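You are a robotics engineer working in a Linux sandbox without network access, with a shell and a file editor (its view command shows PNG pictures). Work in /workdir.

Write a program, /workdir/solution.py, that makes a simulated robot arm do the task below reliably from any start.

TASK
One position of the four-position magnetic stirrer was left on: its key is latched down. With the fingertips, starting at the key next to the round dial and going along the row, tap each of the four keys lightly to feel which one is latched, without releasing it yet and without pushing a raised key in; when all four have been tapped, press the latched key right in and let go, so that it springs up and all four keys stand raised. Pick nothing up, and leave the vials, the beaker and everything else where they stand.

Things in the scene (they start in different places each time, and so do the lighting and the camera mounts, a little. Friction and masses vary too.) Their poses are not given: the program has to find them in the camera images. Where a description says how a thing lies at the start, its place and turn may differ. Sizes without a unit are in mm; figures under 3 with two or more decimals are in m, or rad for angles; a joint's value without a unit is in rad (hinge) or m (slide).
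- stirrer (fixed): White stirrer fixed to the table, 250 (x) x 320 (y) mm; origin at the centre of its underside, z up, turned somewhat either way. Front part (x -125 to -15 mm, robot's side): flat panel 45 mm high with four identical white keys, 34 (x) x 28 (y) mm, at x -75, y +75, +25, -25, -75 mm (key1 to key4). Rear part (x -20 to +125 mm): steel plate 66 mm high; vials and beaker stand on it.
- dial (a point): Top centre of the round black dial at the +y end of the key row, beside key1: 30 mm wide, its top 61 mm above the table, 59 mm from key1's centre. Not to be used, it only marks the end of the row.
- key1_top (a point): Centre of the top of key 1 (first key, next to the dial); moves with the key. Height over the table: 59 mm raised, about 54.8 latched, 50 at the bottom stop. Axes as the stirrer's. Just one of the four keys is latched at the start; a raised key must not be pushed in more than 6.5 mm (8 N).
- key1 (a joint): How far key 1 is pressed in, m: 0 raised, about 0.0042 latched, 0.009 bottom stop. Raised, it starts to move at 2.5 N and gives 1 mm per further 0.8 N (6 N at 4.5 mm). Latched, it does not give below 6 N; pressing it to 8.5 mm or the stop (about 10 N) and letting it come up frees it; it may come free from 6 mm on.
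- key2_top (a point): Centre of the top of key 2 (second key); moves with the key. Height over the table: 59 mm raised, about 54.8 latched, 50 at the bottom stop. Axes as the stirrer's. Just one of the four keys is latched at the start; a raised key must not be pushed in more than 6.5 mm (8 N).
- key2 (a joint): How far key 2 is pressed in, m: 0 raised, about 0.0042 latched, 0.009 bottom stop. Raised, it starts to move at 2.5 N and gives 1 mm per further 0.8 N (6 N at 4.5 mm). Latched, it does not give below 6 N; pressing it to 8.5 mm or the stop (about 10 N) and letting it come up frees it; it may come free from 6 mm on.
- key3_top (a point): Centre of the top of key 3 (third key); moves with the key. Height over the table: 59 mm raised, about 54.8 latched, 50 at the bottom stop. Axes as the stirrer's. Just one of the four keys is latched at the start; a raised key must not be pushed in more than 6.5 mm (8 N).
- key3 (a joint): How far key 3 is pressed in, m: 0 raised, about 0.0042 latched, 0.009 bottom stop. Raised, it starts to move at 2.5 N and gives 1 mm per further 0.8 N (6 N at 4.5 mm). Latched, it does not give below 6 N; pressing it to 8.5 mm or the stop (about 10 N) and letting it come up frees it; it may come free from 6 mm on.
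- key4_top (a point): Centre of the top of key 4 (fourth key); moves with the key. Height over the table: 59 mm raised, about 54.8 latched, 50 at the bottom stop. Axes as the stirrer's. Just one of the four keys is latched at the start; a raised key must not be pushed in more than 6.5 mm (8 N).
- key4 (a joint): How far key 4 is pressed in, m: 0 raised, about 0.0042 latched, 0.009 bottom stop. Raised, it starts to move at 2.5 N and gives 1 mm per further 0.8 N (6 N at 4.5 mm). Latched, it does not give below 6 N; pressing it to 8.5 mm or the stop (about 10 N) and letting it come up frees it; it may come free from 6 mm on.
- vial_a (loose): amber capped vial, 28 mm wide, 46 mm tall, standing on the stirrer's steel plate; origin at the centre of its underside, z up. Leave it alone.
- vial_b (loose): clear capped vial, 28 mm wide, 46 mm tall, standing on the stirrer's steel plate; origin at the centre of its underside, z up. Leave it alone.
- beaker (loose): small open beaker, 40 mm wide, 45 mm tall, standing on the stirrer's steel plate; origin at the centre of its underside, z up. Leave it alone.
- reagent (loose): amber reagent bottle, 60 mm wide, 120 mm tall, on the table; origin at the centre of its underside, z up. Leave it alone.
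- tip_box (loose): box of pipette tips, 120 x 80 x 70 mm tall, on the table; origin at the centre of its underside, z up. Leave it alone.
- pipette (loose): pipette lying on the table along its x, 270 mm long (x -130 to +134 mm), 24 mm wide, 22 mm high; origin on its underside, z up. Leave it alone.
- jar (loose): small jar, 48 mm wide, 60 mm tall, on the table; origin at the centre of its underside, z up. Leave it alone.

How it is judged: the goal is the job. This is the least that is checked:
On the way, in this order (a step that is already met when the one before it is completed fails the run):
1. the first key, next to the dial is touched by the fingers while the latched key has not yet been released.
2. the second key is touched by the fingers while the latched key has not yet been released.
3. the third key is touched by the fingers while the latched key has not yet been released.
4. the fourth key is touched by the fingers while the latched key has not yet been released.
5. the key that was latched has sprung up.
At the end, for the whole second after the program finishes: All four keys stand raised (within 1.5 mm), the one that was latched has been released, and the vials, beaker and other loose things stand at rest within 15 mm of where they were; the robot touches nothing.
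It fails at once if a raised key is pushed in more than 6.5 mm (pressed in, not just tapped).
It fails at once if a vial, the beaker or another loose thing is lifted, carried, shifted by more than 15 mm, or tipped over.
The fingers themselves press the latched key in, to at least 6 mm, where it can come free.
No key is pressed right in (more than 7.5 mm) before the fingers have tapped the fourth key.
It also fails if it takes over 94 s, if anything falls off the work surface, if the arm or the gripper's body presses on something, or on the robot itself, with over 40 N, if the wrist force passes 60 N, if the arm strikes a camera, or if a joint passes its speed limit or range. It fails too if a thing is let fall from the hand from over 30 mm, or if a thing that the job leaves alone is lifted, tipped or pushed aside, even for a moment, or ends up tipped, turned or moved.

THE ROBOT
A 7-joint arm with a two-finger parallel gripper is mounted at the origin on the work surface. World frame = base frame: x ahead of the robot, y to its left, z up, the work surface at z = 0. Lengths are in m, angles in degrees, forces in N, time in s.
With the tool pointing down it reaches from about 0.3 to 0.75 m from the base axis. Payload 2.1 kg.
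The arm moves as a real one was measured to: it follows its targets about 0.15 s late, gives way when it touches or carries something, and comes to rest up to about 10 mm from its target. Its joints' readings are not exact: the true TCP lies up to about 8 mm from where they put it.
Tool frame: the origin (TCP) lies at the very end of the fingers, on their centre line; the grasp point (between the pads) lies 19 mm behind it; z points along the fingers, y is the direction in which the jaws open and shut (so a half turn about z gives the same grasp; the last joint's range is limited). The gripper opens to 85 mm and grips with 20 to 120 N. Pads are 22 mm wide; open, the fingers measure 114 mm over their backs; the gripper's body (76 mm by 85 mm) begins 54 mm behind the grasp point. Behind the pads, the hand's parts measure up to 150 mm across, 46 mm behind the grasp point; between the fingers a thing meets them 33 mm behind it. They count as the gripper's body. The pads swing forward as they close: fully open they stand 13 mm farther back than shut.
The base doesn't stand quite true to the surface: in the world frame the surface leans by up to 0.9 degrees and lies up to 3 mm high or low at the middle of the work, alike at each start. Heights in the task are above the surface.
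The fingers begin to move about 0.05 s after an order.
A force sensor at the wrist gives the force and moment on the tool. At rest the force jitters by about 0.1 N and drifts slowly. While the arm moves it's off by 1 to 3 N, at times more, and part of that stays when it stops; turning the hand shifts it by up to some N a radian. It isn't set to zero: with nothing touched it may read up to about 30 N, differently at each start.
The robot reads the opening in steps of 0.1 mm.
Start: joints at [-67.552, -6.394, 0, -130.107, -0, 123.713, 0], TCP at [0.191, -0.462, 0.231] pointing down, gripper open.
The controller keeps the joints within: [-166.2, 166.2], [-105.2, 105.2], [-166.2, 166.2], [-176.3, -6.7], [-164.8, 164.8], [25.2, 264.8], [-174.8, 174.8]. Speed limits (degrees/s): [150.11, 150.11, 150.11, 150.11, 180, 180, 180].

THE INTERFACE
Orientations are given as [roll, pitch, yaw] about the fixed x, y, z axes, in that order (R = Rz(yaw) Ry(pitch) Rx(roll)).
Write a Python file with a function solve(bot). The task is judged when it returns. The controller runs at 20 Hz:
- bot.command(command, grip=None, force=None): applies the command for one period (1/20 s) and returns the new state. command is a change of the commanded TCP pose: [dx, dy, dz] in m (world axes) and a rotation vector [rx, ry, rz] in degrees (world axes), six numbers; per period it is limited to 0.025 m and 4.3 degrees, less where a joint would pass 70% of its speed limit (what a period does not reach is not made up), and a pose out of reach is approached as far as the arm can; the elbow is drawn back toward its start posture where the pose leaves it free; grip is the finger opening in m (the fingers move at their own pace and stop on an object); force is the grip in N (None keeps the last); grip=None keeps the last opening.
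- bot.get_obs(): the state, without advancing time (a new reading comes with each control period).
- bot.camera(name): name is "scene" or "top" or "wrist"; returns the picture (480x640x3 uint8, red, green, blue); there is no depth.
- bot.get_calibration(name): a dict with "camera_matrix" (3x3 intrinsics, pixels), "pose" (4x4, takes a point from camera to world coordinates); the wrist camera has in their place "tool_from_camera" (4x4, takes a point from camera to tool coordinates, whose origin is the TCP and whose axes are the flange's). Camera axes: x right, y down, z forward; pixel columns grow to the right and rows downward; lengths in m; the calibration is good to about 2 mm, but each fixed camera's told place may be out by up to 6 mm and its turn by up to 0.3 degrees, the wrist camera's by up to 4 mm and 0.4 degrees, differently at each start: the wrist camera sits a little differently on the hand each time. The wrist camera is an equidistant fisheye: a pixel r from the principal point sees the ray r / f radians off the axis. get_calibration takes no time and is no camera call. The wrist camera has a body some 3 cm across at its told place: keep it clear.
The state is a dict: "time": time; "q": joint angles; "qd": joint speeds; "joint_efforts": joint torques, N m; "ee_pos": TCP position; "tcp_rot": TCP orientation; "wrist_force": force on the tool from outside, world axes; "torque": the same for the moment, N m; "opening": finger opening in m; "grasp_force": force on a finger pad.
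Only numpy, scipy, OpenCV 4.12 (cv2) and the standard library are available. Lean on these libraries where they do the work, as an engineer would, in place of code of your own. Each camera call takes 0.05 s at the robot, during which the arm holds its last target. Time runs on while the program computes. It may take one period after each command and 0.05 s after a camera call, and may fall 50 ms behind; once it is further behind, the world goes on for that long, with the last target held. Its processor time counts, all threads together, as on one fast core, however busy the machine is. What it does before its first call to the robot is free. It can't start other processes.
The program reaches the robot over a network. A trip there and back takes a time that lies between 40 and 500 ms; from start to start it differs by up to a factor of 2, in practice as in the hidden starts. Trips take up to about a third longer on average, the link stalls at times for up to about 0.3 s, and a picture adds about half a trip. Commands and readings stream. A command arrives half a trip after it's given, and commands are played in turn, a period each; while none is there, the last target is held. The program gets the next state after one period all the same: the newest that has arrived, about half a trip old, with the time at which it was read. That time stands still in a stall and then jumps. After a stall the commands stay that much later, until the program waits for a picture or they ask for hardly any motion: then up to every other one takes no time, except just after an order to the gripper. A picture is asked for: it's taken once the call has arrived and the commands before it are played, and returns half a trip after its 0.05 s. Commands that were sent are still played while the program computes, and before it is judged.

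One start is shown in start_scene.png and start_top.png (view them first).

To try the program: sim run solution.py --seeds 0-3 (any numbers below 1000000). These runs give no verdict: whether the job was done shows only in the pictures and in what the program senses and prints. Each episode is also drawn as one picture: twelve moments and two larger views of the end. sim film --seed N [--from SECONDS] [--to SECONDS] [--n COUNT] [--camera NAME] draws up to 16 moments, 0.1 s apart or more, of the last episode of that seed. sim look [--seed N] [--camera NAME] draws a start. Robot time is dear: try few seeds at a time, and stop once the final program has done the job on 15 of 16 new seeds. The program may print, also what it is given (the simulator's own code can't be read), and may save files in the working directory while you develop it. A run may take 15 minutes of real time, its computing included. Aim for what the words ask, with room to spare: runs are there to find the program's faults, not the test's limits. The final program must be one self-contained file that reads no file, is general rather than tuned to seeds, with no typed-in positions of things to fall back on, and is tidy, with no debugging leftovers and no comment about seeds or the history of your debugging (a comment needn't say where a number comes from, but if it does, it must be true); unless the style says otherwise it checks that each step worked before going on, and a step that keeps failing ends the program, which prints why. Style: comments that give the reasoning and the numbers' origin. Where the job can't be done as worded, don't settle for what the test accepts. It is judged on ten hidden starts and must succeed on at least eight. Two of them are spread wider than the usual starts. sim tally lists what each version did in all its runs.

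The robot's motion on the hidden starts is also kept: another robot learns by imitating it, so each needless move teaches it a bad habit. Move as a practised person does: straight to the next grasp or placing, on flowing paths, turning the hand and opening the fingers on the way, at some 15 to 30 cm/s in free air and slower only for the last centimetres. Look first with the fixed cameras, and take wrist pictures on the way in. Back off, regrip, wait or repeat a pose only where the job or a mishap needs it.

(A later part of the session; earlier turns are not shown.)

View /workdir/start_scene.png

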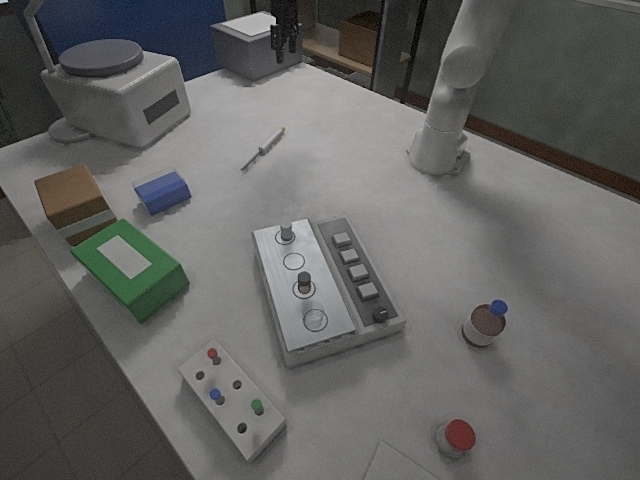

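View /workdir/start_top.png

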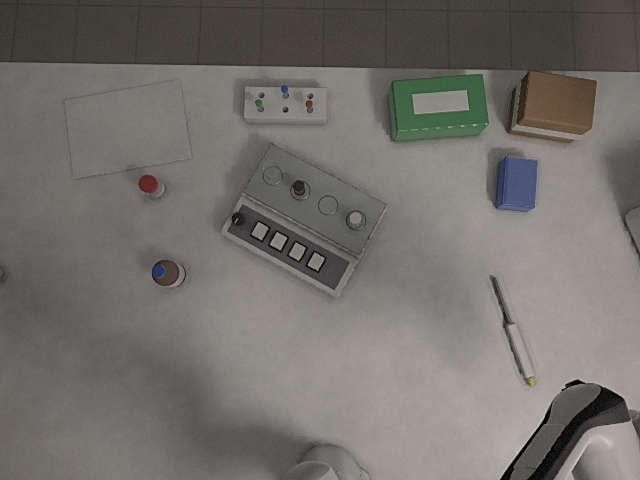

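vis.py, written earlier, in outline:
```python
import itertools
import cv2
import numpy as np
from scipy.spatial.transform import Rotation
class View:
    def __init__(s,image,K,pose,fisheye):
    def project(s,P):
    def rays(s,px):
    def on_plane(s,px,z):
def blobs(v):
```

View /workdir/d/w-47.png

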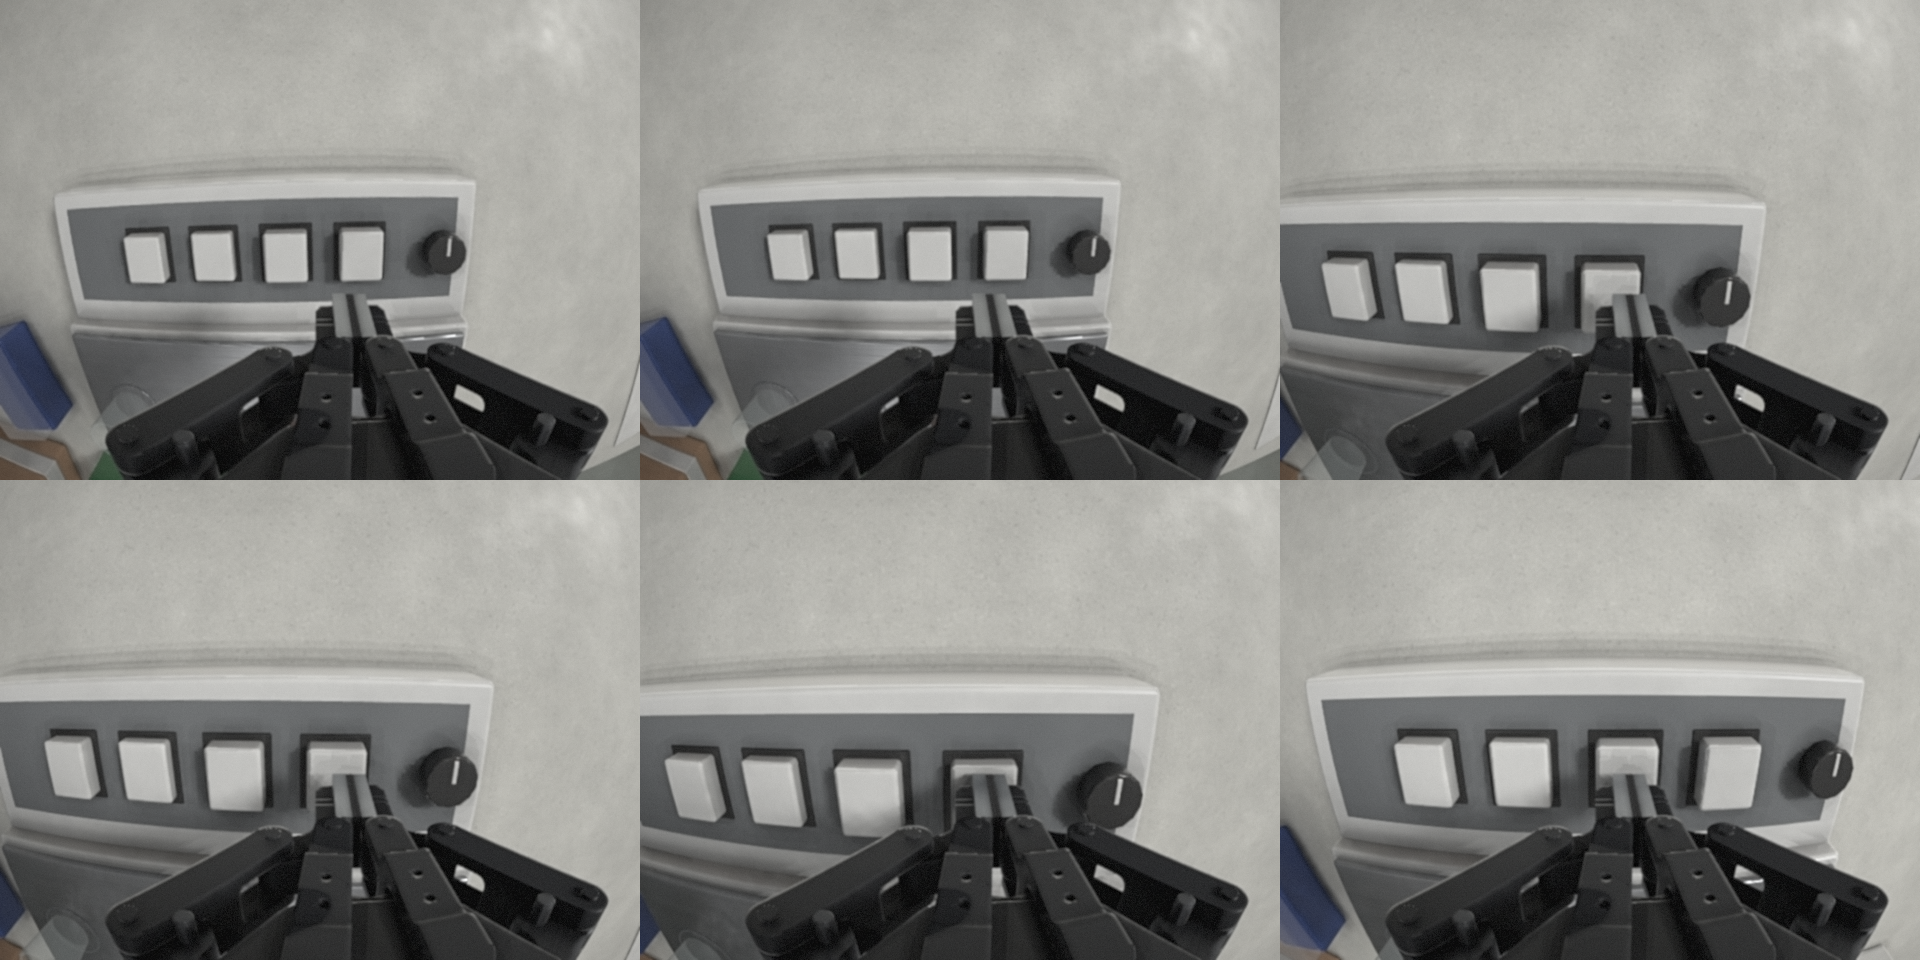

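```bash
cd /workdir; cat > a2.py <<'E'
from vis import *
import pickle,time,glob
for n in ('-47','144'):
    D=pickle.load(open('d/e1_%s.pkl'%n,'rb')); c=D['cal']; print(n,(D['K']*1000).round(1).tolist(),D['yaw'])
    for im,o,i in D['P'][:2]:
        T=np.eye(4); T[:3,:3]=Rotation.from_euler('xyz',o['tcp_rot'],degrees=True).as_matrix(); T[:3,3]=o['ee_pos']
        v=View(im,c['camera_matrix'],T@c['tool_from_camera'],True)
        t=time.time(); r,nb=row(v); t=time.time()-t
        if r is None: print('none',nb); continue
        B=r[1]; sl,m=np.polyfit([1.5,.5,-.5,-1.5],B,1); s=np.linalg.norm(sl)/.05; cam=v.pose[:3,3]
        print(nb,round(r[0],4),((cam+(np.r_[m,KEY_TOP]-cam)/s)*1000).round(1),np.degrees(np.arctan2(-sl[0],sl[1])).round(2),o['tcp_rot'].round(2),(o['ee_pos']*1e3).round(1),t)
    for k in range(4):
        L=[l for l in D['L'] if l[0] in('down%d'%k,'hold%d'%k)]; f0=L[0][3]['wrist_force'][2]
        print([ (l[3]['ee_pos']*1e3).round(1) for l in L if l[3]['wrist_force'][2]-f0>1.2][0])
cv2.imwrite('d/z.png',cv2.resize(D['P'][0][0][160:340,80:520,::-1],None,fx=3,fy=3,interpolation=cv2.INTER_CUBIC))
E
python3 a2.py; mkdir -p looks; for s in $(seq 20 59); do f=$(sim look --seed $s --camera top | awk '{print $2}'); mv $f looks/top_$s.png; done; ls looks | wc -l; sim tally
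```

View /workdir/d/z.png

```text
-47 [[561.9, -46.9], [559.3, -97.2], [556.6, -146.7], [555.1, -196.6]] -2.5940642329716925
4 0.0016 [ 562.  -125.5   63.8] -2.47 [-1.795e+02 -1.700e-01 -3.620e+00] [557.2 -70.  150.6] 0.016184568405151367
4 0.0016 [ 561.  -125.    63.9] -2.57 [-1.7999e+02 -1.1000e-01 -3.3500e+00] [557.5 -71.7 150. ] 0.014101743698120117
[557.5 -48.7  64.5]
[555.  -99.5  64.6]
[ 549.8 -147.1   60.5]
[ 549.3 -197.4   65.1]
144 [[581.0, 144.2], [577.9, 93.9], [575.0, 44.9], [572.6, -5.2]] -3.232178434888553
4 0.0011 [589.2  56.7  63.7] -3.29 [-179.07   -0.79   -3.37] [578.6 120.5 149.9] 0.012038707733154297
4 0.0015 [588.3  56.9  64.8] -3.35 [179.95  -0.92  -3.37] [580.3 117.6 148.2] 0.011834144592285156
[576.6 140.5  64.1]
[574.   89.7  59.6]
[570.6  41.7  64.2]
[568.5  -8.   64.2]
40
version 1, grab.py: 2 runs, on seeds 0-1; peak wrist force 0 N, highest fall 0 mm, largest shift of a thing to be left alone 0 mm
version 2, exp1.py: 2 runs, on seeds 0-1; peak wrist force 8 N, highest fall 0 mm, largest shift of a thing to be left alone 0 mm
The program as it stands hasn't run.
```

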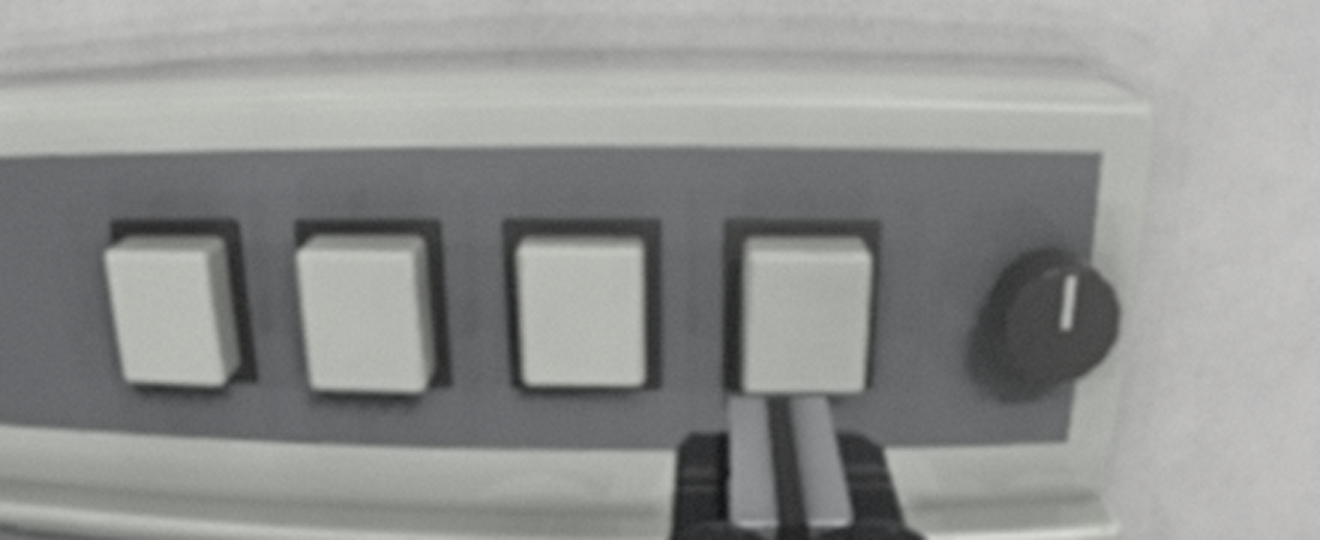

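View /workdir/d/w144.png

```bash
cd /workdir; cat > t2.py <<'E'
from vis import *
import pickle,glob,time
D=pickle.load(open(sorted(glob.glob('d/g_*'))[0],'rb'))
c=D['top_cal']
for f in sorted(glob.glob('looks/top*')):
    v=View(cv2.imread(f)[...,::-1].copy(),c['camera_matrix'],c['pose'],False); r,n=row(v)
    if r is None: print(f,'NONE');continue
    K=r[1];u=(K[0]-K[3]);u/=np.linalg.norm(u)
    g=[np.median(cv2.getRectSubPix(v.gray,(7,7),tuple(v.project(np.r_[p,.061])))) for p in (K[0]+.059*u,K[3]-.059*u,K[3]-.04*u,K[0])]
    print(f,n,round(r[0],4),K.mean(0).round(3),round(np.degrees(np.arctan2(-u[0],u[1]))),g)
E
python3 t2.py | sed 's/np.float64//g'
```

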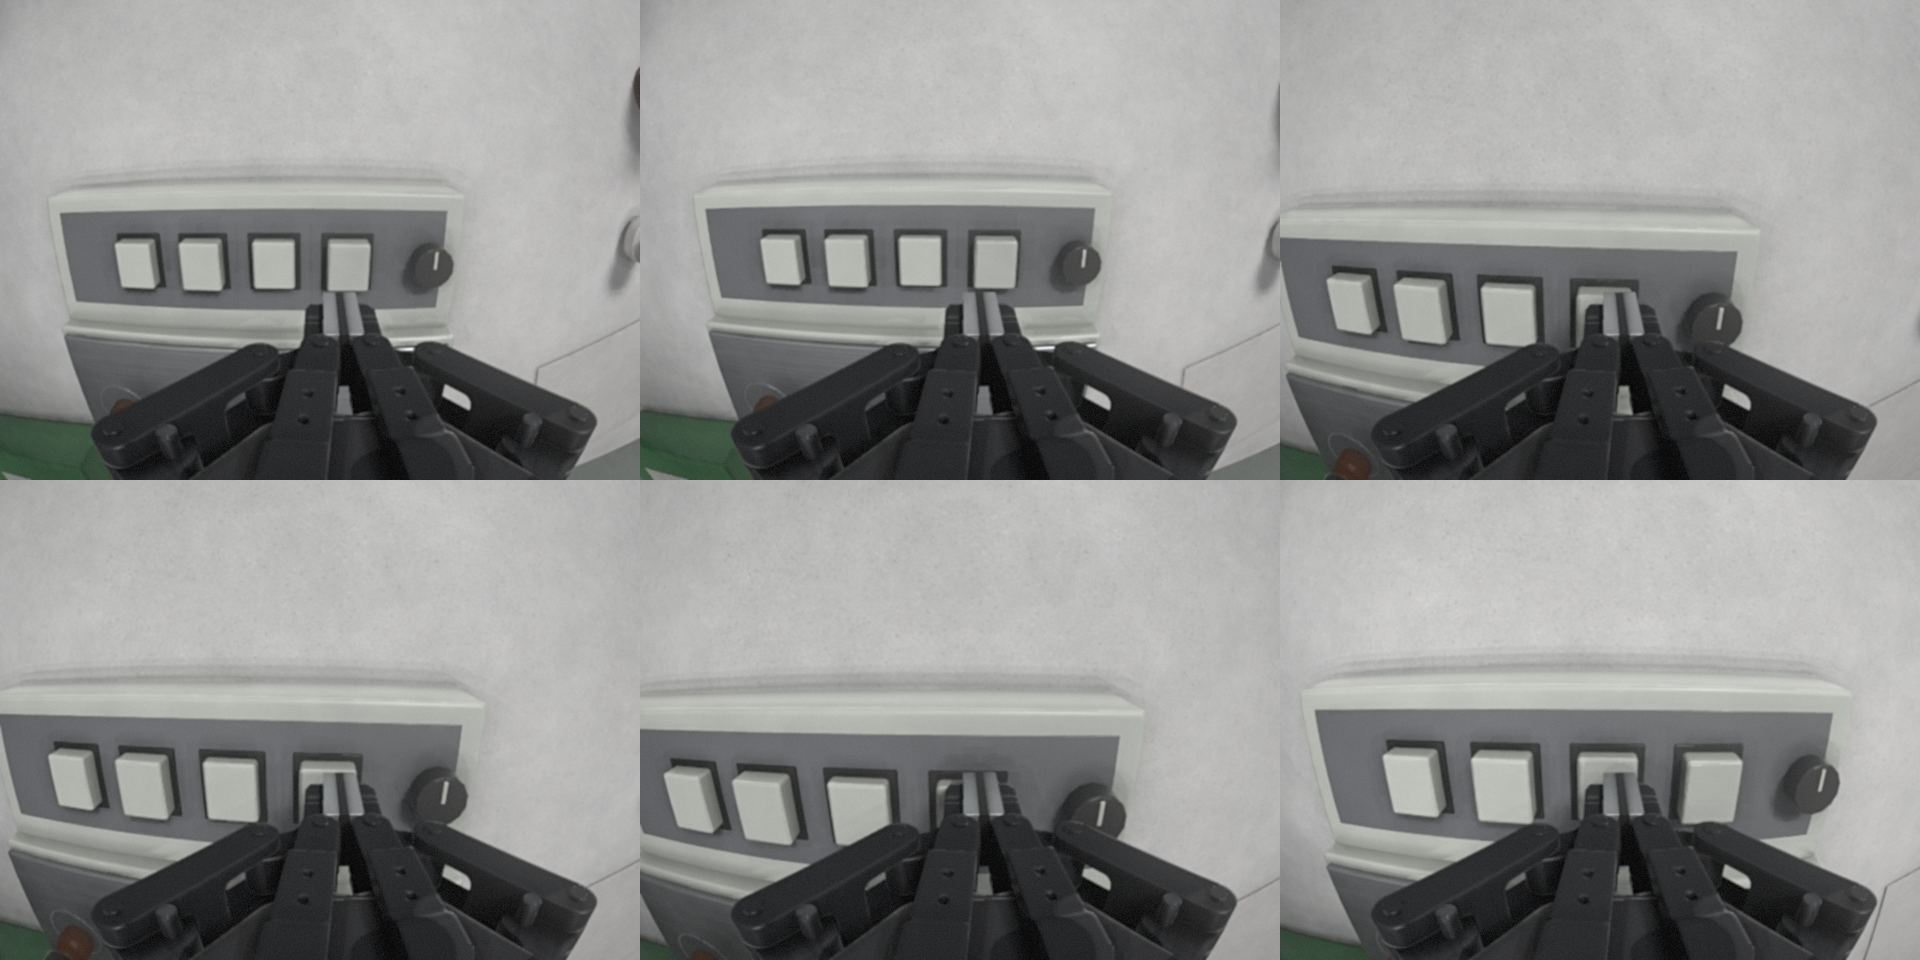

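```text
looks/top_20.png 5 0.0003 [0.472 0.057] 29 [(29.0), (62.0), (63.0), (112.0)]
looks/top_21.png 4 0.0005 [ 0.574 -0.027] -39 [(65.0), (76.0), (77.0), (133.0)]
looks/top_22.png 5 0.0009 [ 0.523 -0.086] 24 [(49.0), (80.0), (81.0), (153.0)]
looks/top_23.png 4 0.0008 [0.558 0.026] 0 [(43.0), (97.0), (96.0), (151.0)]
looks/top_24.png 4 0.0003 [0.452 0.005] 24 [(50.0), (85.0), (85.0), (144.0)]
looks/top_25.png 4 0.0007 [ 0.447 -0.209] -10 [(63.0), (97.0), (99.0), (151.0)]
looks/top_26.png 5 0.0002 [ 0.497 -0.003] 8 [(55.0), (69.0), (72.0), (151.0)]
looks/top_27.png 4 0.0004 [ 0.519 -0.007] -13 [(43.0), (85.0), (86.0), (133.0)]
looks/top_28.png 4 0.0003 [0.453 0.003] -12 [(45.0), (85.0), (87.0), (140.0)]
looks/top_29.png 5 0.0004 [ 0.469 -0.117] 6 [(42.0), (80.0), (82.0), (146.0)]
looks/top_30.png 5 0.0007 [ 0.429 -0.007] 0 [(53.0), (91.0), (93.0), (139.0)]
looks/top_31.png 5 0.0004 [ 0.464 -0.127] 11 [(42.0), (73.0), (77.0), (148.0)]
looks/top_32.png 4 0.0004 [0.465 0.091] -14 [(62.0), (78.0), (80.0), (139.0)]
looks/top_33.png 5 0.0004 [ 0.512 -0.005] 15 [(54.0), (90.0), (92.0), (166.0)]
looks/top_34.png 4 0.0004 [0.481 0.047] -20 [(56.0), (81.0), (82.0), (137.0)]
looks/top_35.png 5 0.0005 [ 0.6   -0.051] 31 [(48.0), (78.0), (77.0), (109.0)]
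looks/top_36.png 4 0.0004 [0.526 0.072] 6 [(46.0), (79.0), (80.0), (126.0)]
looks/top_37.png 5 0.0006 [ 0.546 -0.001] 9 [(42.0), (73.0), (74.0), (145.0)]
looks/top_38.png 4 0.0002 [ 0.474 -0.004] -13 [(54.0), (83.0), (83.0), (140.0)]
looks/top_39.png 4 0.0005 [ 0.545 -0.029] 5 [(43.0), (85.0), (84.0), (132.0)]
looks/top_40.png 5 0.0007 [0.53  0.059] 0 [(54.0), (76.0), (77.0), (136.0)]
looks/top_41.png 4 0.0003 [0.453 0.066] 18 [(48.0), (90.0), (91.0), (144.0)]
looks/top_42.png 4 0.0005 [0.564 0.03 ] 17 [(57.0), (92.0), (91.0), (142.0)]
looks/top_43.png 5 0.0005 [ 0.48  -0.165] -20 [(37.0), (78.0), (79.0), (126.0)]
looks/top_44.png 4 0.0007 [ 0.448 -0.045] 2 [(49.0), (83.0), (85.0), (144.0)]
looks/top_45.png 5 0.0002 [ 0.518 -0.054] 14 [(50.0), (101.0), (103.0), (159.0)]
looks/top_46.png 5 0.0009 [ 0.531 -0.133] -4 [(41.0), (68.0), (66.0), (137.0)]
looks/top_47.png 4 0.0004 [0.506 0.135] 19 [(44.0), (92.0), (93.0), (149.0)]
looks/top_48.png 4 0.0005 [ 0.524 -0.079] 7 [(42.0), (80.0), (82.0), (146.0)]
looks/top_49.png 4 0.0008 [0.569 0.002] -12 [(51.0), (76.0), (78.0), (133.0)]
looks/top_50.png 5 0.0008 [0.51  0.141] 22 [(38.0), (91.0), (91.0), (127.0)]
looks/top_51.png 4 0.0003 [ 0.453 -0.043] -20 [(45.0), (88.0), (89.0), (140.0)]
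looks/top_52.png 5 0.0012 [0.517 0.053] 1 [(46.0), (90.0), (91.0), (152.0)]
looks/top_53.png 5 0.0006 [0.566 0.05 ] -5 [(46.0), (86.0), (87.0), (137.0)]
looks/top_54.png 5 0.0006 [0.559 0.063] -9 [(68.0), (88.0), (91.0), (156.0)]
looks/top_55.png 5 0.0004 [0.521 0.073] 14 [(47.0), (94.0), (95.0), (153.0)]
looks/top_56.png 5 0.0004 [ 0.543 -0.054] 16 [(44.0), (89.0), (89.0), (156.0)]
looks/top_57.png 5 0.0005 [0.518 0.048] -19 [(38.0), (83.0), (84.0), (136.0)]
looks/top_58.png 5 0.0004 [ 0.534 -0.027] 1 [(61.0), (81.0), (83.0), (154.0)]
looks/top_59.png 4 0.0007 [0.553 0.124] -8 [(63.0), (91.0), (92.0), (149.0)]
```

```bash
cd /workdir; cat > solution.py <<'E'
"""Feel which of the stirrer's four keys is latched, then release it.

1. A fixed camera finds the row of keys; the hand shuts and turns on its way there.
2. One wrist picture places the row relative to the hand. That cancels the errors of the
   fixed camera and of the arm's readings, which together can exceed half a key's width.
3. The shut fingertips tap keys 1 to 4. The latched key is the one felt 4.2 mm lower.
4. That key is pressed to its stop. On the way up, the fingers feel it follow them above
   its latched height, which shows that it has come free.

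Units are m, s, N and degrees. Heights are those of the arm's own readings.
"""
import itertools

import cv2
import numpy as np
from scipy.interpolate import BPoly
from scipy.spatial.transform import Rotation

# The stirrer, from the task's description.
KEY_PITCH = 0.050
KEY_PLACES = np.array([1.5, 0.5, -0.5, -1.5])  # keys 1..4, in pitches from the row's middle
KEY_TOP = 0.059          # a raised key's top above the table
DIAL_OFFSET = 0.059      # from key 1 to the dial, along the row
LATCH_DEPTH = 0.0042     # a latched key stands this much lower
LATCH_TO_STOP = 0.0048   # and has this much travel left

# The arm. In slow trial descents the tip trailed its target by 4 to 5 mm (joint friction),
# stood about as far toward the base, and on a key pushed some 0.9 N per further mm.
PERIOD = 0.05
TRAIL = 0.0045
STIFFNESS = 900.0

# Motion.
TRAVEL_SPEED = 0.18      # mean speed in free air; the peak is 1.9 times that
LOOK_HEIGHT = 0.120      # above the keys: the row fits the picture, the tip clears the vials
LOOK_AHEAD = 0.020       # behind the row, so that the fingers don't hide a key
HOP_HEIGHT = 0.016       # leaves about 10 mm over the keys, as the tip trails on the way up
LEAVE_HEIGHT = 0.070

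# Touch.
FEEL_SPEED = 0.007       # this slowly, the force reading is steady to about 0.2 N
CRAWL_SPEED = 0.002
TOUCH_FORCE = 1.3        # well above that noise, half of what starts to move a raised key
# Readings come up to a second late, so force alone can't keep a tap light. The target
# therefore only crawls once it is this far below the last place the tip was known to be
# free: (MAX_LEAD - TRAIL) * STIFFNESS is about 3 N, whatever the delay.
MAX_LEAD = 0.008
STOP_FORCE = 11.0        # a key reaches its stop at about 10 N


class Failure(Exception):
    """A step did not work, and the job can't go on."""


# ---------------------------------------------------------------- seeing

class View:
    """A picture together with the pose and lens of the camera that took it."""

    def __init__(self, bot, name):
        self.gray = cv2.GaussianBlur(cv2.cvtColor(bot.camera(name), cv2.COLOR_RGB2GRAY),
                                     (0, 0), 0.7)
        calibration = bot.get_calibration(name)
        matrix = np.asarray(calibration["camera_matrix"])
        self.focal, self.centre = matrix[0, 0], matrix[:2, 2]
        self.fisheye = name == "wrist"
        if self.fisheye:
            state = bot.get_obs()
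            tool = np.eye(4)
            tool[:3, :3] = Rotation.from_euler("xyz", state["tcp_rot"], degrees=True).as_matrix()
            tool[:3, 3] = state["ee_pos"]
            pose = tool @ np.asarray(calibration["tool_from_camera"])
        else:
            pose = np.asarray(calibration["pose"])
        self.axes, self.origin = pose[:3, :3], pose[:3, 3]

    def on_key_plane(self, pixels):
        """World x, y where the pixels' rays meet the nominal height of the key tops."""
        offsets = (pixels - self.centre) / self.focal
        radius = np.maximum(np.linalg.norm(offsets, axis=1, keepdims=True), 1e-9)
        angle = radius if self.fisheye else np.arctan(radius)
        rays = np.hstack([offsets / radius * np.sin(angle), np.cos(angle)]) @ self.axes.T
        return self.origin[:2] + rays[:, :2] * (KEY_TOP - self.origin[2]) / rays[:, 2:]

    def brightness(self, xy):
        """Median grey level round a point at the key tops' height."""
        ray = (np.append(xy, KEY_TOP) - self.origin) @ self.axes
        across = max(np.linalg.norm(ray[:2]), 1e-9)
        angle = np.arctan2(across, ray[2])
        radius = angle if self.fisheye else np.tan(angle)
        pixel = self.centre + self.focal * radius * ray[:2] / across
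        size = int(0.016 * self.focal / np.linalg.norm(ray)) | 1  # about half the dial's width
        return np.median(cv2.getRectSubPix(self.gray, (size, size), tuple(pixel)))


def key_like_patches(view):
    """Centres of the bright rectangles of about a key's size (34 x 28 mm).

    Each key sits in a dark frame, so some grey levels cut it out cleanly. Which ones
    depends on the light, so all are tried and the finds at one place are merged.
    """
    groups = []
    for level in range(50, 231, 12):
        outlines, tree = cv2.findContours((view.gray > level).astype(np.uint8),
                                          cv2.RETR_CCOMP, cv2.CHAIN_APPROX_NONE)
        for index, outline in enumerate(outlines):
            is_hole = tree[0, index, 3] >= 0
            if is_hole or not 24 < len(outline) < 500:
                continue
            points_mm = (view.on_key_plane(outline[:, 0]) * 1000).astype(np.float32)
            centre_mm, sides, _ = cv2.minAreaRect(points_mm)
            short, long = sorted(sides)
            # The size limits allow for blur, and for a key's sides seen at a slant.
            if 18 < short < 36 and 24 < long < 46 and \
                    cv2.contourArea(points_mm) > 0.78 * short * long:
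                centre = np.array(centre_mm) / 1000
                group = next((g for g in groups if np.linalg.norm(g[0] - centre) < 0.008), None)
                if group is None:
                    groups.append([centre])
                else:
                    group.append(centre)
    return np.array([np.median(group, axis=0) for group in groups])


def find_keys(view):
    """x, y of keys 1..4 on the nominal key plane, or None if the row isn't seen."""
    patches = key_like_patches(view)
    best, best_misfit = None, 0.006
    for first, last in itertools.permutations(patches, 2):
        length = np.linalg.norm(first - last)
        # The keys face the robot, so key 1 is the end farther to the left.
        if first[1] < last[1] or abs(length - 3 * KEY_PITCH) > 0.020:
            continue
        distances = np.linalg.norm(np.linspace(first, last, 4)[:, None] - patches, axis=2)
        misfit = distances.min(axis=1).max()
        to_dial = (first - last) * DIAL_OFFSET / (3 * KEY_PITCH)
        # The black dial beside key 1 is darker than the bare panel beside key 4.
        if misfit < best_misfit and \
                view.brightness(first + to_dial) < view.brightness(last - to_dial):
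            best, best_misfit = patches[distances.argmin(axis=1)], misfit
    return best


class Row:
    """The row of keys: its middle, the keys' x, y, their raised height, and its turn."""

    def __init__(self, view, seen):
        step, middle = np.polyfit(KEY_PLACES, seen, 1)
        along = step / np.linalg.norm(step)
        middle = np.append(middle, KEY_TOP)
        if view.fisheye:
            # From close by, the pitch as seen tells the keys' true distance.
            middle = view.origin + (middle - view.origin) * KEY_PITCH / np.linalg.norm(step)
        self.middle, self.height = middle[:2], middle[2]
        self.keys = self.middle + np.outer(KEY_PLACES * KEY_PITCH, along)
        self.rearward = np.array([along[1], -along[0]])
        self.yaw = np.degrees(np.arctan2(self.rearward[1], self.rearward[0]))


def locate_row(bot, cameras):
    """The row as seen by the first of the cameras that finds it, or None."""
    for name in cameras:
        view = View(bot, name)
        seen = find_keys(view)
        if seen is not None:
            return Row(view, seen)
    return None


# ---------------------------------------------------------------- moving

def curve(times, values, start_speed=0.0, end_speed=0.0):
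    """Minimum-jerk curve through the knots, as a function of time, constant outside them."""
    values = np.array(values, float)
    knots = np.stack([values, np.zeros_like(values), np.zeros_like(values)], axis=1)
    knots[0, 1], knots[-1, 1] = start_speed, end_speed
    spline = BPoly.from_derivatives(times, knots)
    return lambda t: spline(np.clip(t, times[0], times[-1]))


def ticks(duration):
    """The end times of the control periods that cover a duration."""
    return np.linspace(0, duration, int(np.ceil(duration / PERIOD - 1e-6)) + 1)[1:]


class Arm:
    """Keeps the commanded pose, tool pointing down, and the readings that have come back."""

    def __init__(self, bot):
        self.bot = bot
        self.state = bot.get_obs()
        self.target = np.array(self.state["ee_pos"], float)
        self.yaw = self.state["tcp_rot"][2]
        self.readings = []   # rows of time, x, y, z, upward force; each reading once
        self.aim = np.zeros(2)  # added to a target so that the tip itself lands on it

    def step(self, target, yaw=None, **grip):
        """Command one period. Returns whether a new reading came with it."""
        yaw = self.yaw if yaw is None else yaw
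        last_time = self.state["time"]
        self.state = self.bot.command([*(target - self.target), 0, 0, yaw - self.yaw], **grip)
        self.target, self.yaw = np.array(target, float), yaw
        fresh = self.state["time"] > last_time
        if fresh:
            self.readings.append([self.state["time"], *self.state["ee_pos"],
                                  self.state["wrist_force"][2]])
        return fresh

    def sink(self, speed):
        return self.step(self.target - [0, 0, speed * PERIOD])

    def travel(self, goal, yaw):
        """Straight to a pose in free air."""
        duration = max(np.linalg.norm(goal - self.target) / TRAVEL_SPEED, 0.6)
        path = curve([0, duration], [[*self.target, self.yaw], [*goal, yaw]])
        for pose in path(ticks(duration)):
            self.step(pose[:3], pose[3])

    def swoop(self, xy, height, over, yaw=None):
        """One arc to above a key, not lower than `over` on the way, ending at FEEL_SPEED."""
        xy = xy + self.aim
        start = self.target[2]
        distance = np.linalg.norm(xy - self.target[:2])
        crossing = 0.45 + distance / 0.30
        if start >= over:
            # From the looking pose: the crossing is done before the descent is.
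            set_off, duration = 0.0, crossing + 0.45
            z = curve([0, duration], [start, height], end_speed=-FEEL_SPEED)
        else:
            # From a key: the first half of the rise only unloads it, so the crossing waits.
            set_off, rise, fall = 0.25, 0.45, 0.55
            duration = set_off + crossing + 0.30
            if duration - fall > rise + PERIOD and distance > KEY_PITCH / 2:
                times, heights = [0, rise, duration - fall, duration], [start, over, over, height]
            else:
                duration = rise + fall
                times, heights = [0, rise, duration], [start, over, height]
            z = curve(times, heights, end_speed=-FEEL_SPEED)
        across = curve([set_off, set_off + crossing],
                       [[*self.target[:2], self.yaw], [*xy, self.yaw if yaw is None else yaw]])
        for t in ticks(duration):
            x, y, turn = across(t)
            self.step(np.array([x, y, z(t)]), turn)


# ---------------------------------------------------------------- feeling

def touch(arm, xy, ceiling, over, yaw=None):
    """Go to a key whose top is at `ceiling` or lower, and sink until it is felt.

    Returns the height of the touch and the force that the sensor read in free air.
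    """
    arm.readings.clear()
    arm.swoop(xy, ceiling - 0.001, over, yaw)
    free_force = None
    for _ in ticks(10.0):
        free_down_to = min(ceiling, arm.state["ee_pos"][2])
        slack = arm.target[2] - (free_down_to - MAX_LEAD)
        if not arm.sink(np.clip(slack / (2 * PERIOD), CRAWL_SPEED, FEEL_SPEED)):
            continue
        log = np.array(arm.readings)
        # The sensor isn't zeroed and drifts, so each touch has its own zero: the median
        # over the arc. Until the arc shows in the readings they are of the last key.
        in_air = log[:, 3] > over - 0.010
        if not in_air.any():
            continue
        log = log[in_air.argmax():]
        free_force = np.median(log[log[:, 3] > ceiling + 0.001, 4])
        before, now = log[-2:][0], log[-1]
        # Fast motion upsets the sensor by more than TOUCH_FORCE, so only slow readings count.
        slow = np.linalg.norm(now[1:4] - before[1:4]) < 0.025 * (now[0] - before[0])
        if slow and now[3] < ceiling + 0.005 and \
                min(before[4], now[4]) > free_force + TOUCH_FORCE:
            arm.aim += 0.6 * (xy - before[1:3])  # friction leaves a like error on the next key
            return before[3], free_force
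        if now[3] < ceiling - 0.016:
            break
    raise Failure("no key was felt where the camera saw one")


def tap_row(arm, row):
    """Tap keys 1 to 4 in turn and return the heights at which they were felt."""
    heights = []
    for xy in row.keys:
        ceiling = row.height + 0.003  # margin for the wrist camera's mounting error
        if len(heights) == 1:
            # Key 1 may be the latched one, so key 2 may stand that much higher.
            ceiling = np.clip(ceiling, heights[0] + 0.001, heights[0] + 0.001 + LATCH_DEPTH)
        elif heights:
            ceiling = max(heights) + 0.001  # one of any two keys is raised
        heights.append(touch(arm, xy, ceiling, ceiling + HOP_HEIGHT, row.yaw)[0])
    return np.array(heights)


def find_latched(arm, row):
    """Returns the latched key's index and the height at which it was felt."""
    for _ in range(2):
        heights = tap_row(arm, row)
        print("keys 1 to 4 felt at", np.round(heights * 1000, 1), "mm")
        lowest, *raised = np.sort(heights)
        # The table's lean (0.9 degrees at most) makes up to 2.4 mm along the row.
        if raised[0] - lowest > LATCH_DEPTH / 2 and np.ptp(raised) < 0.003 and \
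                abs(np.mean(raised) - lowest - LATCH_DEPTH) < 0.002:
            return int(heights.argmin()), lowest
    raise Failure("the taps don't show three raised keys and one latched")


def press_to_stop(arm, latched_height, free_force):
    """With the tip on the latched key, push it in until it meets its stop."""
    # Briskly to a target that should give about 8 N at the stop, slowly from there on.
    brisk_to = latched_height - LATCH_TO_STOP - TRAIL - 8.0 / STIFFNESS
    z = curve([0, 0.6], [arm.target[2], brisk_to], -FEEL_SPEED, -FEEL_SPEED)
    for t in ticks(0.6):
        arm.step(np.append(arm.target[:2], z(t)))
    for _ in ticks(3.0):
        force = arm.state["wrist_force"][2] - free_force
        travel = latched_height - arm.state["ee_pos"][2]
        if force > STOP_FORCE and travel > LATCH_TO_STOP - 0.001:
            print(f"pressed {travel * 1000:.1f} mm further in, with {force:.1f} N")
            return
        if force > 2 * STOP_FORCE:
            break
        arm.sink(FEEL_SPEED)
    raise Failure(f"the latched key went only {travel * 1000:.1f} mm in, with {force:.1f} N")


def let_go(arm, latched_height, free_force):
    """Rise off the pressed key. Returns whether it was felt to follow the fingers up."""
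    arm.readings.clear()
    # Slowest where the tip passes from the latched to the raised height, to get several
    # readings there; the second stroke, up and away, blends in as the first one ends.
    off_key = latched_height + LATCH_DEPTH + 0.002
    ease_off = curve([0, 1.1], [arm.target[2], off_key])
    leave = curve([0.9, 1.8], [0, LEAVE_HEIGHT])
    for t in ticks(1.8):
        arm.step(np.append(arm.target[:2], ease_off(t) + leave(t)))
    wait_until_clear(arm, off_key)
    log = np.array(arm.readings)
    rise = log[:, 3] - latched_height
    # A key that is still latched can't push here; a free one pushes with 2.5 N or more.
    forces = log[(rise > 0.001) & (rise < LATCH_DEPTH - 0.0005), 4] - free_force
    print("above the latched height it pushed back with", np.round(forces, 1), "N")
    return len(forces) > 0 and np.median(forces) > 2.0


def wait_until_clear(arm, height):
    """Hold the target until the late readings show the tip 10 mm above a height."""
    for _ in ticks(2.0):
        if arm.state["ee_pos"][2] > height + 0.010:
            return
        arm.step(arm.target)
    raise Failure("the hand did not come up off the keys")


def withdraw(arm, row):
    """Straight up, clear of the keys."""
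    clear = max(arm.target[2], row.height + LEAVE_HEIGHT)
    arm.travel(np.append(arm.target[:2], clear), arm.yaw)


def release(arm, row, index, latched_height):
    """Press the latched key and let go; again only if it is felt to be still down."""
    raised_height = latched_height + LATCH_DEPTH
    over = raised_height + 0.001 + HOP_HEIGHT
    ceiling = latched_height + 0.001
    for attempt in range(3):
        height, free_force = touch(arm, row.keys[index], ceiling, over)
        # Feeling the height first makes sure that a raised key is never pushed in.
        if height > latched_height + LATCH_DEPTH / 2:
            if attempt == 0:
                raise Failure(f"key {index + 1} doesn't feel latched at the second touch")
            withdraw(arm, row)
            return
        press_to_stop(arm, latched_height, free_force)
        if let_go(arm, latched_height, free_force):
            return
        ceiling = raised_height + 0.001
    raise Failure(f"key {index + 1} was not felt to spring up after three presses")


# ---------------------------------------------------------------- the job

def approach(bot, arm):
    """Bring the shut fingers over the keys and return the row as the wrist camera sees it."""
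    rough = locate_row(bot, ["top", "top", "scene"])
    if rough is None:
        raise Failure("the fixed cameras don't show the row of keys")
    arm.step(arm.target, grip=0.0, force=40)  # the fingers shut on the way
    # With the hand turned like the stirrer, the wrist camera is on the side away from the
    # vials. Should the row not be found, a look from higher up takes in more.
    for height in (LOOK_HEIGHT, LOOK_HEIGHT + 0.040):
        arm.travel(np.append(rough.middle + LOOK_AHEAD * rough.rearward, KEY_TOP + height),
                   rough.yaw)
        row = locate_row(bot, ["wrist"])
        # The bounds are the stated errors of cameras, arm and table, added up.
        if row is not None and np.linalg.norm(row.middle - rough.middle) < 0.035 and \
                abs(row.height - KEY_TOP) < 0.018:
            break
    else:
        raise Failure("the wrist camera doesn't show the row of keys where it should be")
    if bot.get_obs()["opening"] > 0.004:
        raise Failure("the fingers did not shut")
    arm.aim = TRAIL * row.middle / np.linalg.norm(row.middle)
    return row


def solve(bot):
    arm = Arm(bot)
    row = None
    try:
        row = approach(bot, arm)
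        index, latched_height = find_latched(arm, row)
        release(arm, row, index, latched_height)
        print(f"key {index + 1} was latched and has sprung up")
    except Failure as reason:
        print("stopped:", reason)
        if row is not None:
            withdraw(arm, row)
E
cat > wrap.py <<'E'

import pickle
_solve=solve
class _B:
    def __init__(s,b): s.b=b; s.L=[]; s.P=[]; s.p=np.array(b.get_obs()['ee_pos'])
    def command(s,c,**k):
        o=s.b.command(c,**k); s.p=s.p+np.array(c[:3]); s.L.append((s.p,o)); return o
    def camera(s,n):
        im=s.b.camera(n); s.P.append((n,im,s.b.get_obs(),s.b.get_calibration(n))); return im
    def __getattr__(s,n): return getattr(s.b,n)
_touch=touch
def touch(arm,xy,ceiling,over,yaw=None):
    r=_touch(arm,xy,ceiling,over,yaw); print('  touch i=%d ceil %.1f h %.1f f0 %.2f err'%(len(arm.bot.L),ceiling*1e3,r[0]*1e3,r[1]),((arm.state['ee_pos'][:2]-xy)*1e3).round(1),'lead %.1f'%((r[0]-arm.target[2])*1e3)); return r
def solve(bot):
    b=_B(bot)
    try: _solve(b)
    finally:
        n='d/r_%d.pkl'%abs(b.L[0][1]['wrist_force'][0]*1e4); print(n); pickle.dump((b.L,b.P),open(n,'wb'))
E
cat solution.py wrap.py > dev.py; sim run dev.py --seeds 2-4
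```

```text
seed 2: ran (18.87 s)
  peaks (forces smoothed over 0.04 s; joint_speed as a share of its limit): {'wrist_N': 14.52, 'joint_speed': 0.2}
  printed:
      touch i=91 ceil 64.6 h 64.3 f0 -10.36 err [-3.5  1.3] lead 3.9
      touch i=144 ceil 65.3 h 60.2 f0 -10.40 err [ 1.8 -3.2] lead 6.0
      touch i=185 ceil 65.3 h 64.8 f0 -10.53 err [ 0.5 -2.3] lead 6.4
      touch i=227 ceil 65.8 h 64.9 f0 -10.17 err [ 0.1 -0.5] lead 6.5
    keys 1 to 4 felt at [64.3 60.2 64.8 64.9] mm
      touch i=274 ceil 61.2 h 60.1 f0 -10.28 err [-0.2  2.5] lead 6.9
    pressed 5.1 mm further in, with 16.2 N
    above the latched height it pushed back with [4.3 3.3 3.1] N
    key 2 was latched and has sprung up
    d/r_2517.pkl
seed 3: ran (20.12 s)
  peaks (forces smoothed over 0.04 s; joint_speed as a share of its limit): {'wrist_N': 17.9, 'joint_speed': 0.19}
  printed:
      touch i=117 ceil 64.7 h 59.7 f0 0.13 err [-0.4 -2.1] lead 6.2
      touch i=160 ceil 64.7 h 64.3 f0 0.31 err [-0.8 -2.1] lead 7.2
      touch i=203 ceil 65.3 h 64.4 f0 0.38 err [-0.2 -1.3] lead 6.8
      touch i=246 ceil 65.4 h 64.6 f0 0.16 err [-0.1  0.4] lead 6.8
    keys 1 to 4 felt at [59.7 64.3 64.4 64.6] mm
      touch i=297 ceil 60.7 h 59.8 f0 0.33 err [0.8 2.5] lead 7.4
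    pressed 5.0 mm further in, with 14.9 N
    above the latched height it pushed back with [4.2 3.3] N
    key 1 was latched and has sprung up
    d/r_33985.pkl
seed 4: ran (19.02 s)
  peaks (forces smoothed over 0.04 s; joint_speed as a share of its limit): {'wrist_N': 18.59, 'joint_speed': 0.24}
  printed:
      touch i=105 ceil 60.9 h 62.1 f0 -2.52 err [-4.2 -1.6] lead 4.7
      touch i=139 ceil 63.1 h 64.1 f0 -2.42 err [ 3.1 -2. ] lead 5.5
      touch i=181 ceil 65.1 h 64.1 f0 -2.08 err [ 1.2 -0.5] lead 6.3
      touch i=235 ceil 65.1 h 59.9 f0 -2.50 err [ 0.6 -0.7] lead 6.2
    keys 1 to 4 felt at [62.1 64.1 64.1 59.9] mm
      touch i=274 ceil 60.9 h 59.8 f0 -2.26 err [-1.1 -0.6] lead 6.6
    pressed 5.1 mm further in, with 17.4 N
    above the latched height it pushed back with [4.6 3.8 3.3 2.6] N
    key 4 was latched and has sprung up
    d/r_84750.pkl
seed 2 drawn, picture: /workdir/pics/film_7_2.png
seed 3 drawn, picture: /workdir/pics/film_7_3.png
seed 4 drawn, picture: /workdir/pics/film_7_4.png
3 run
```

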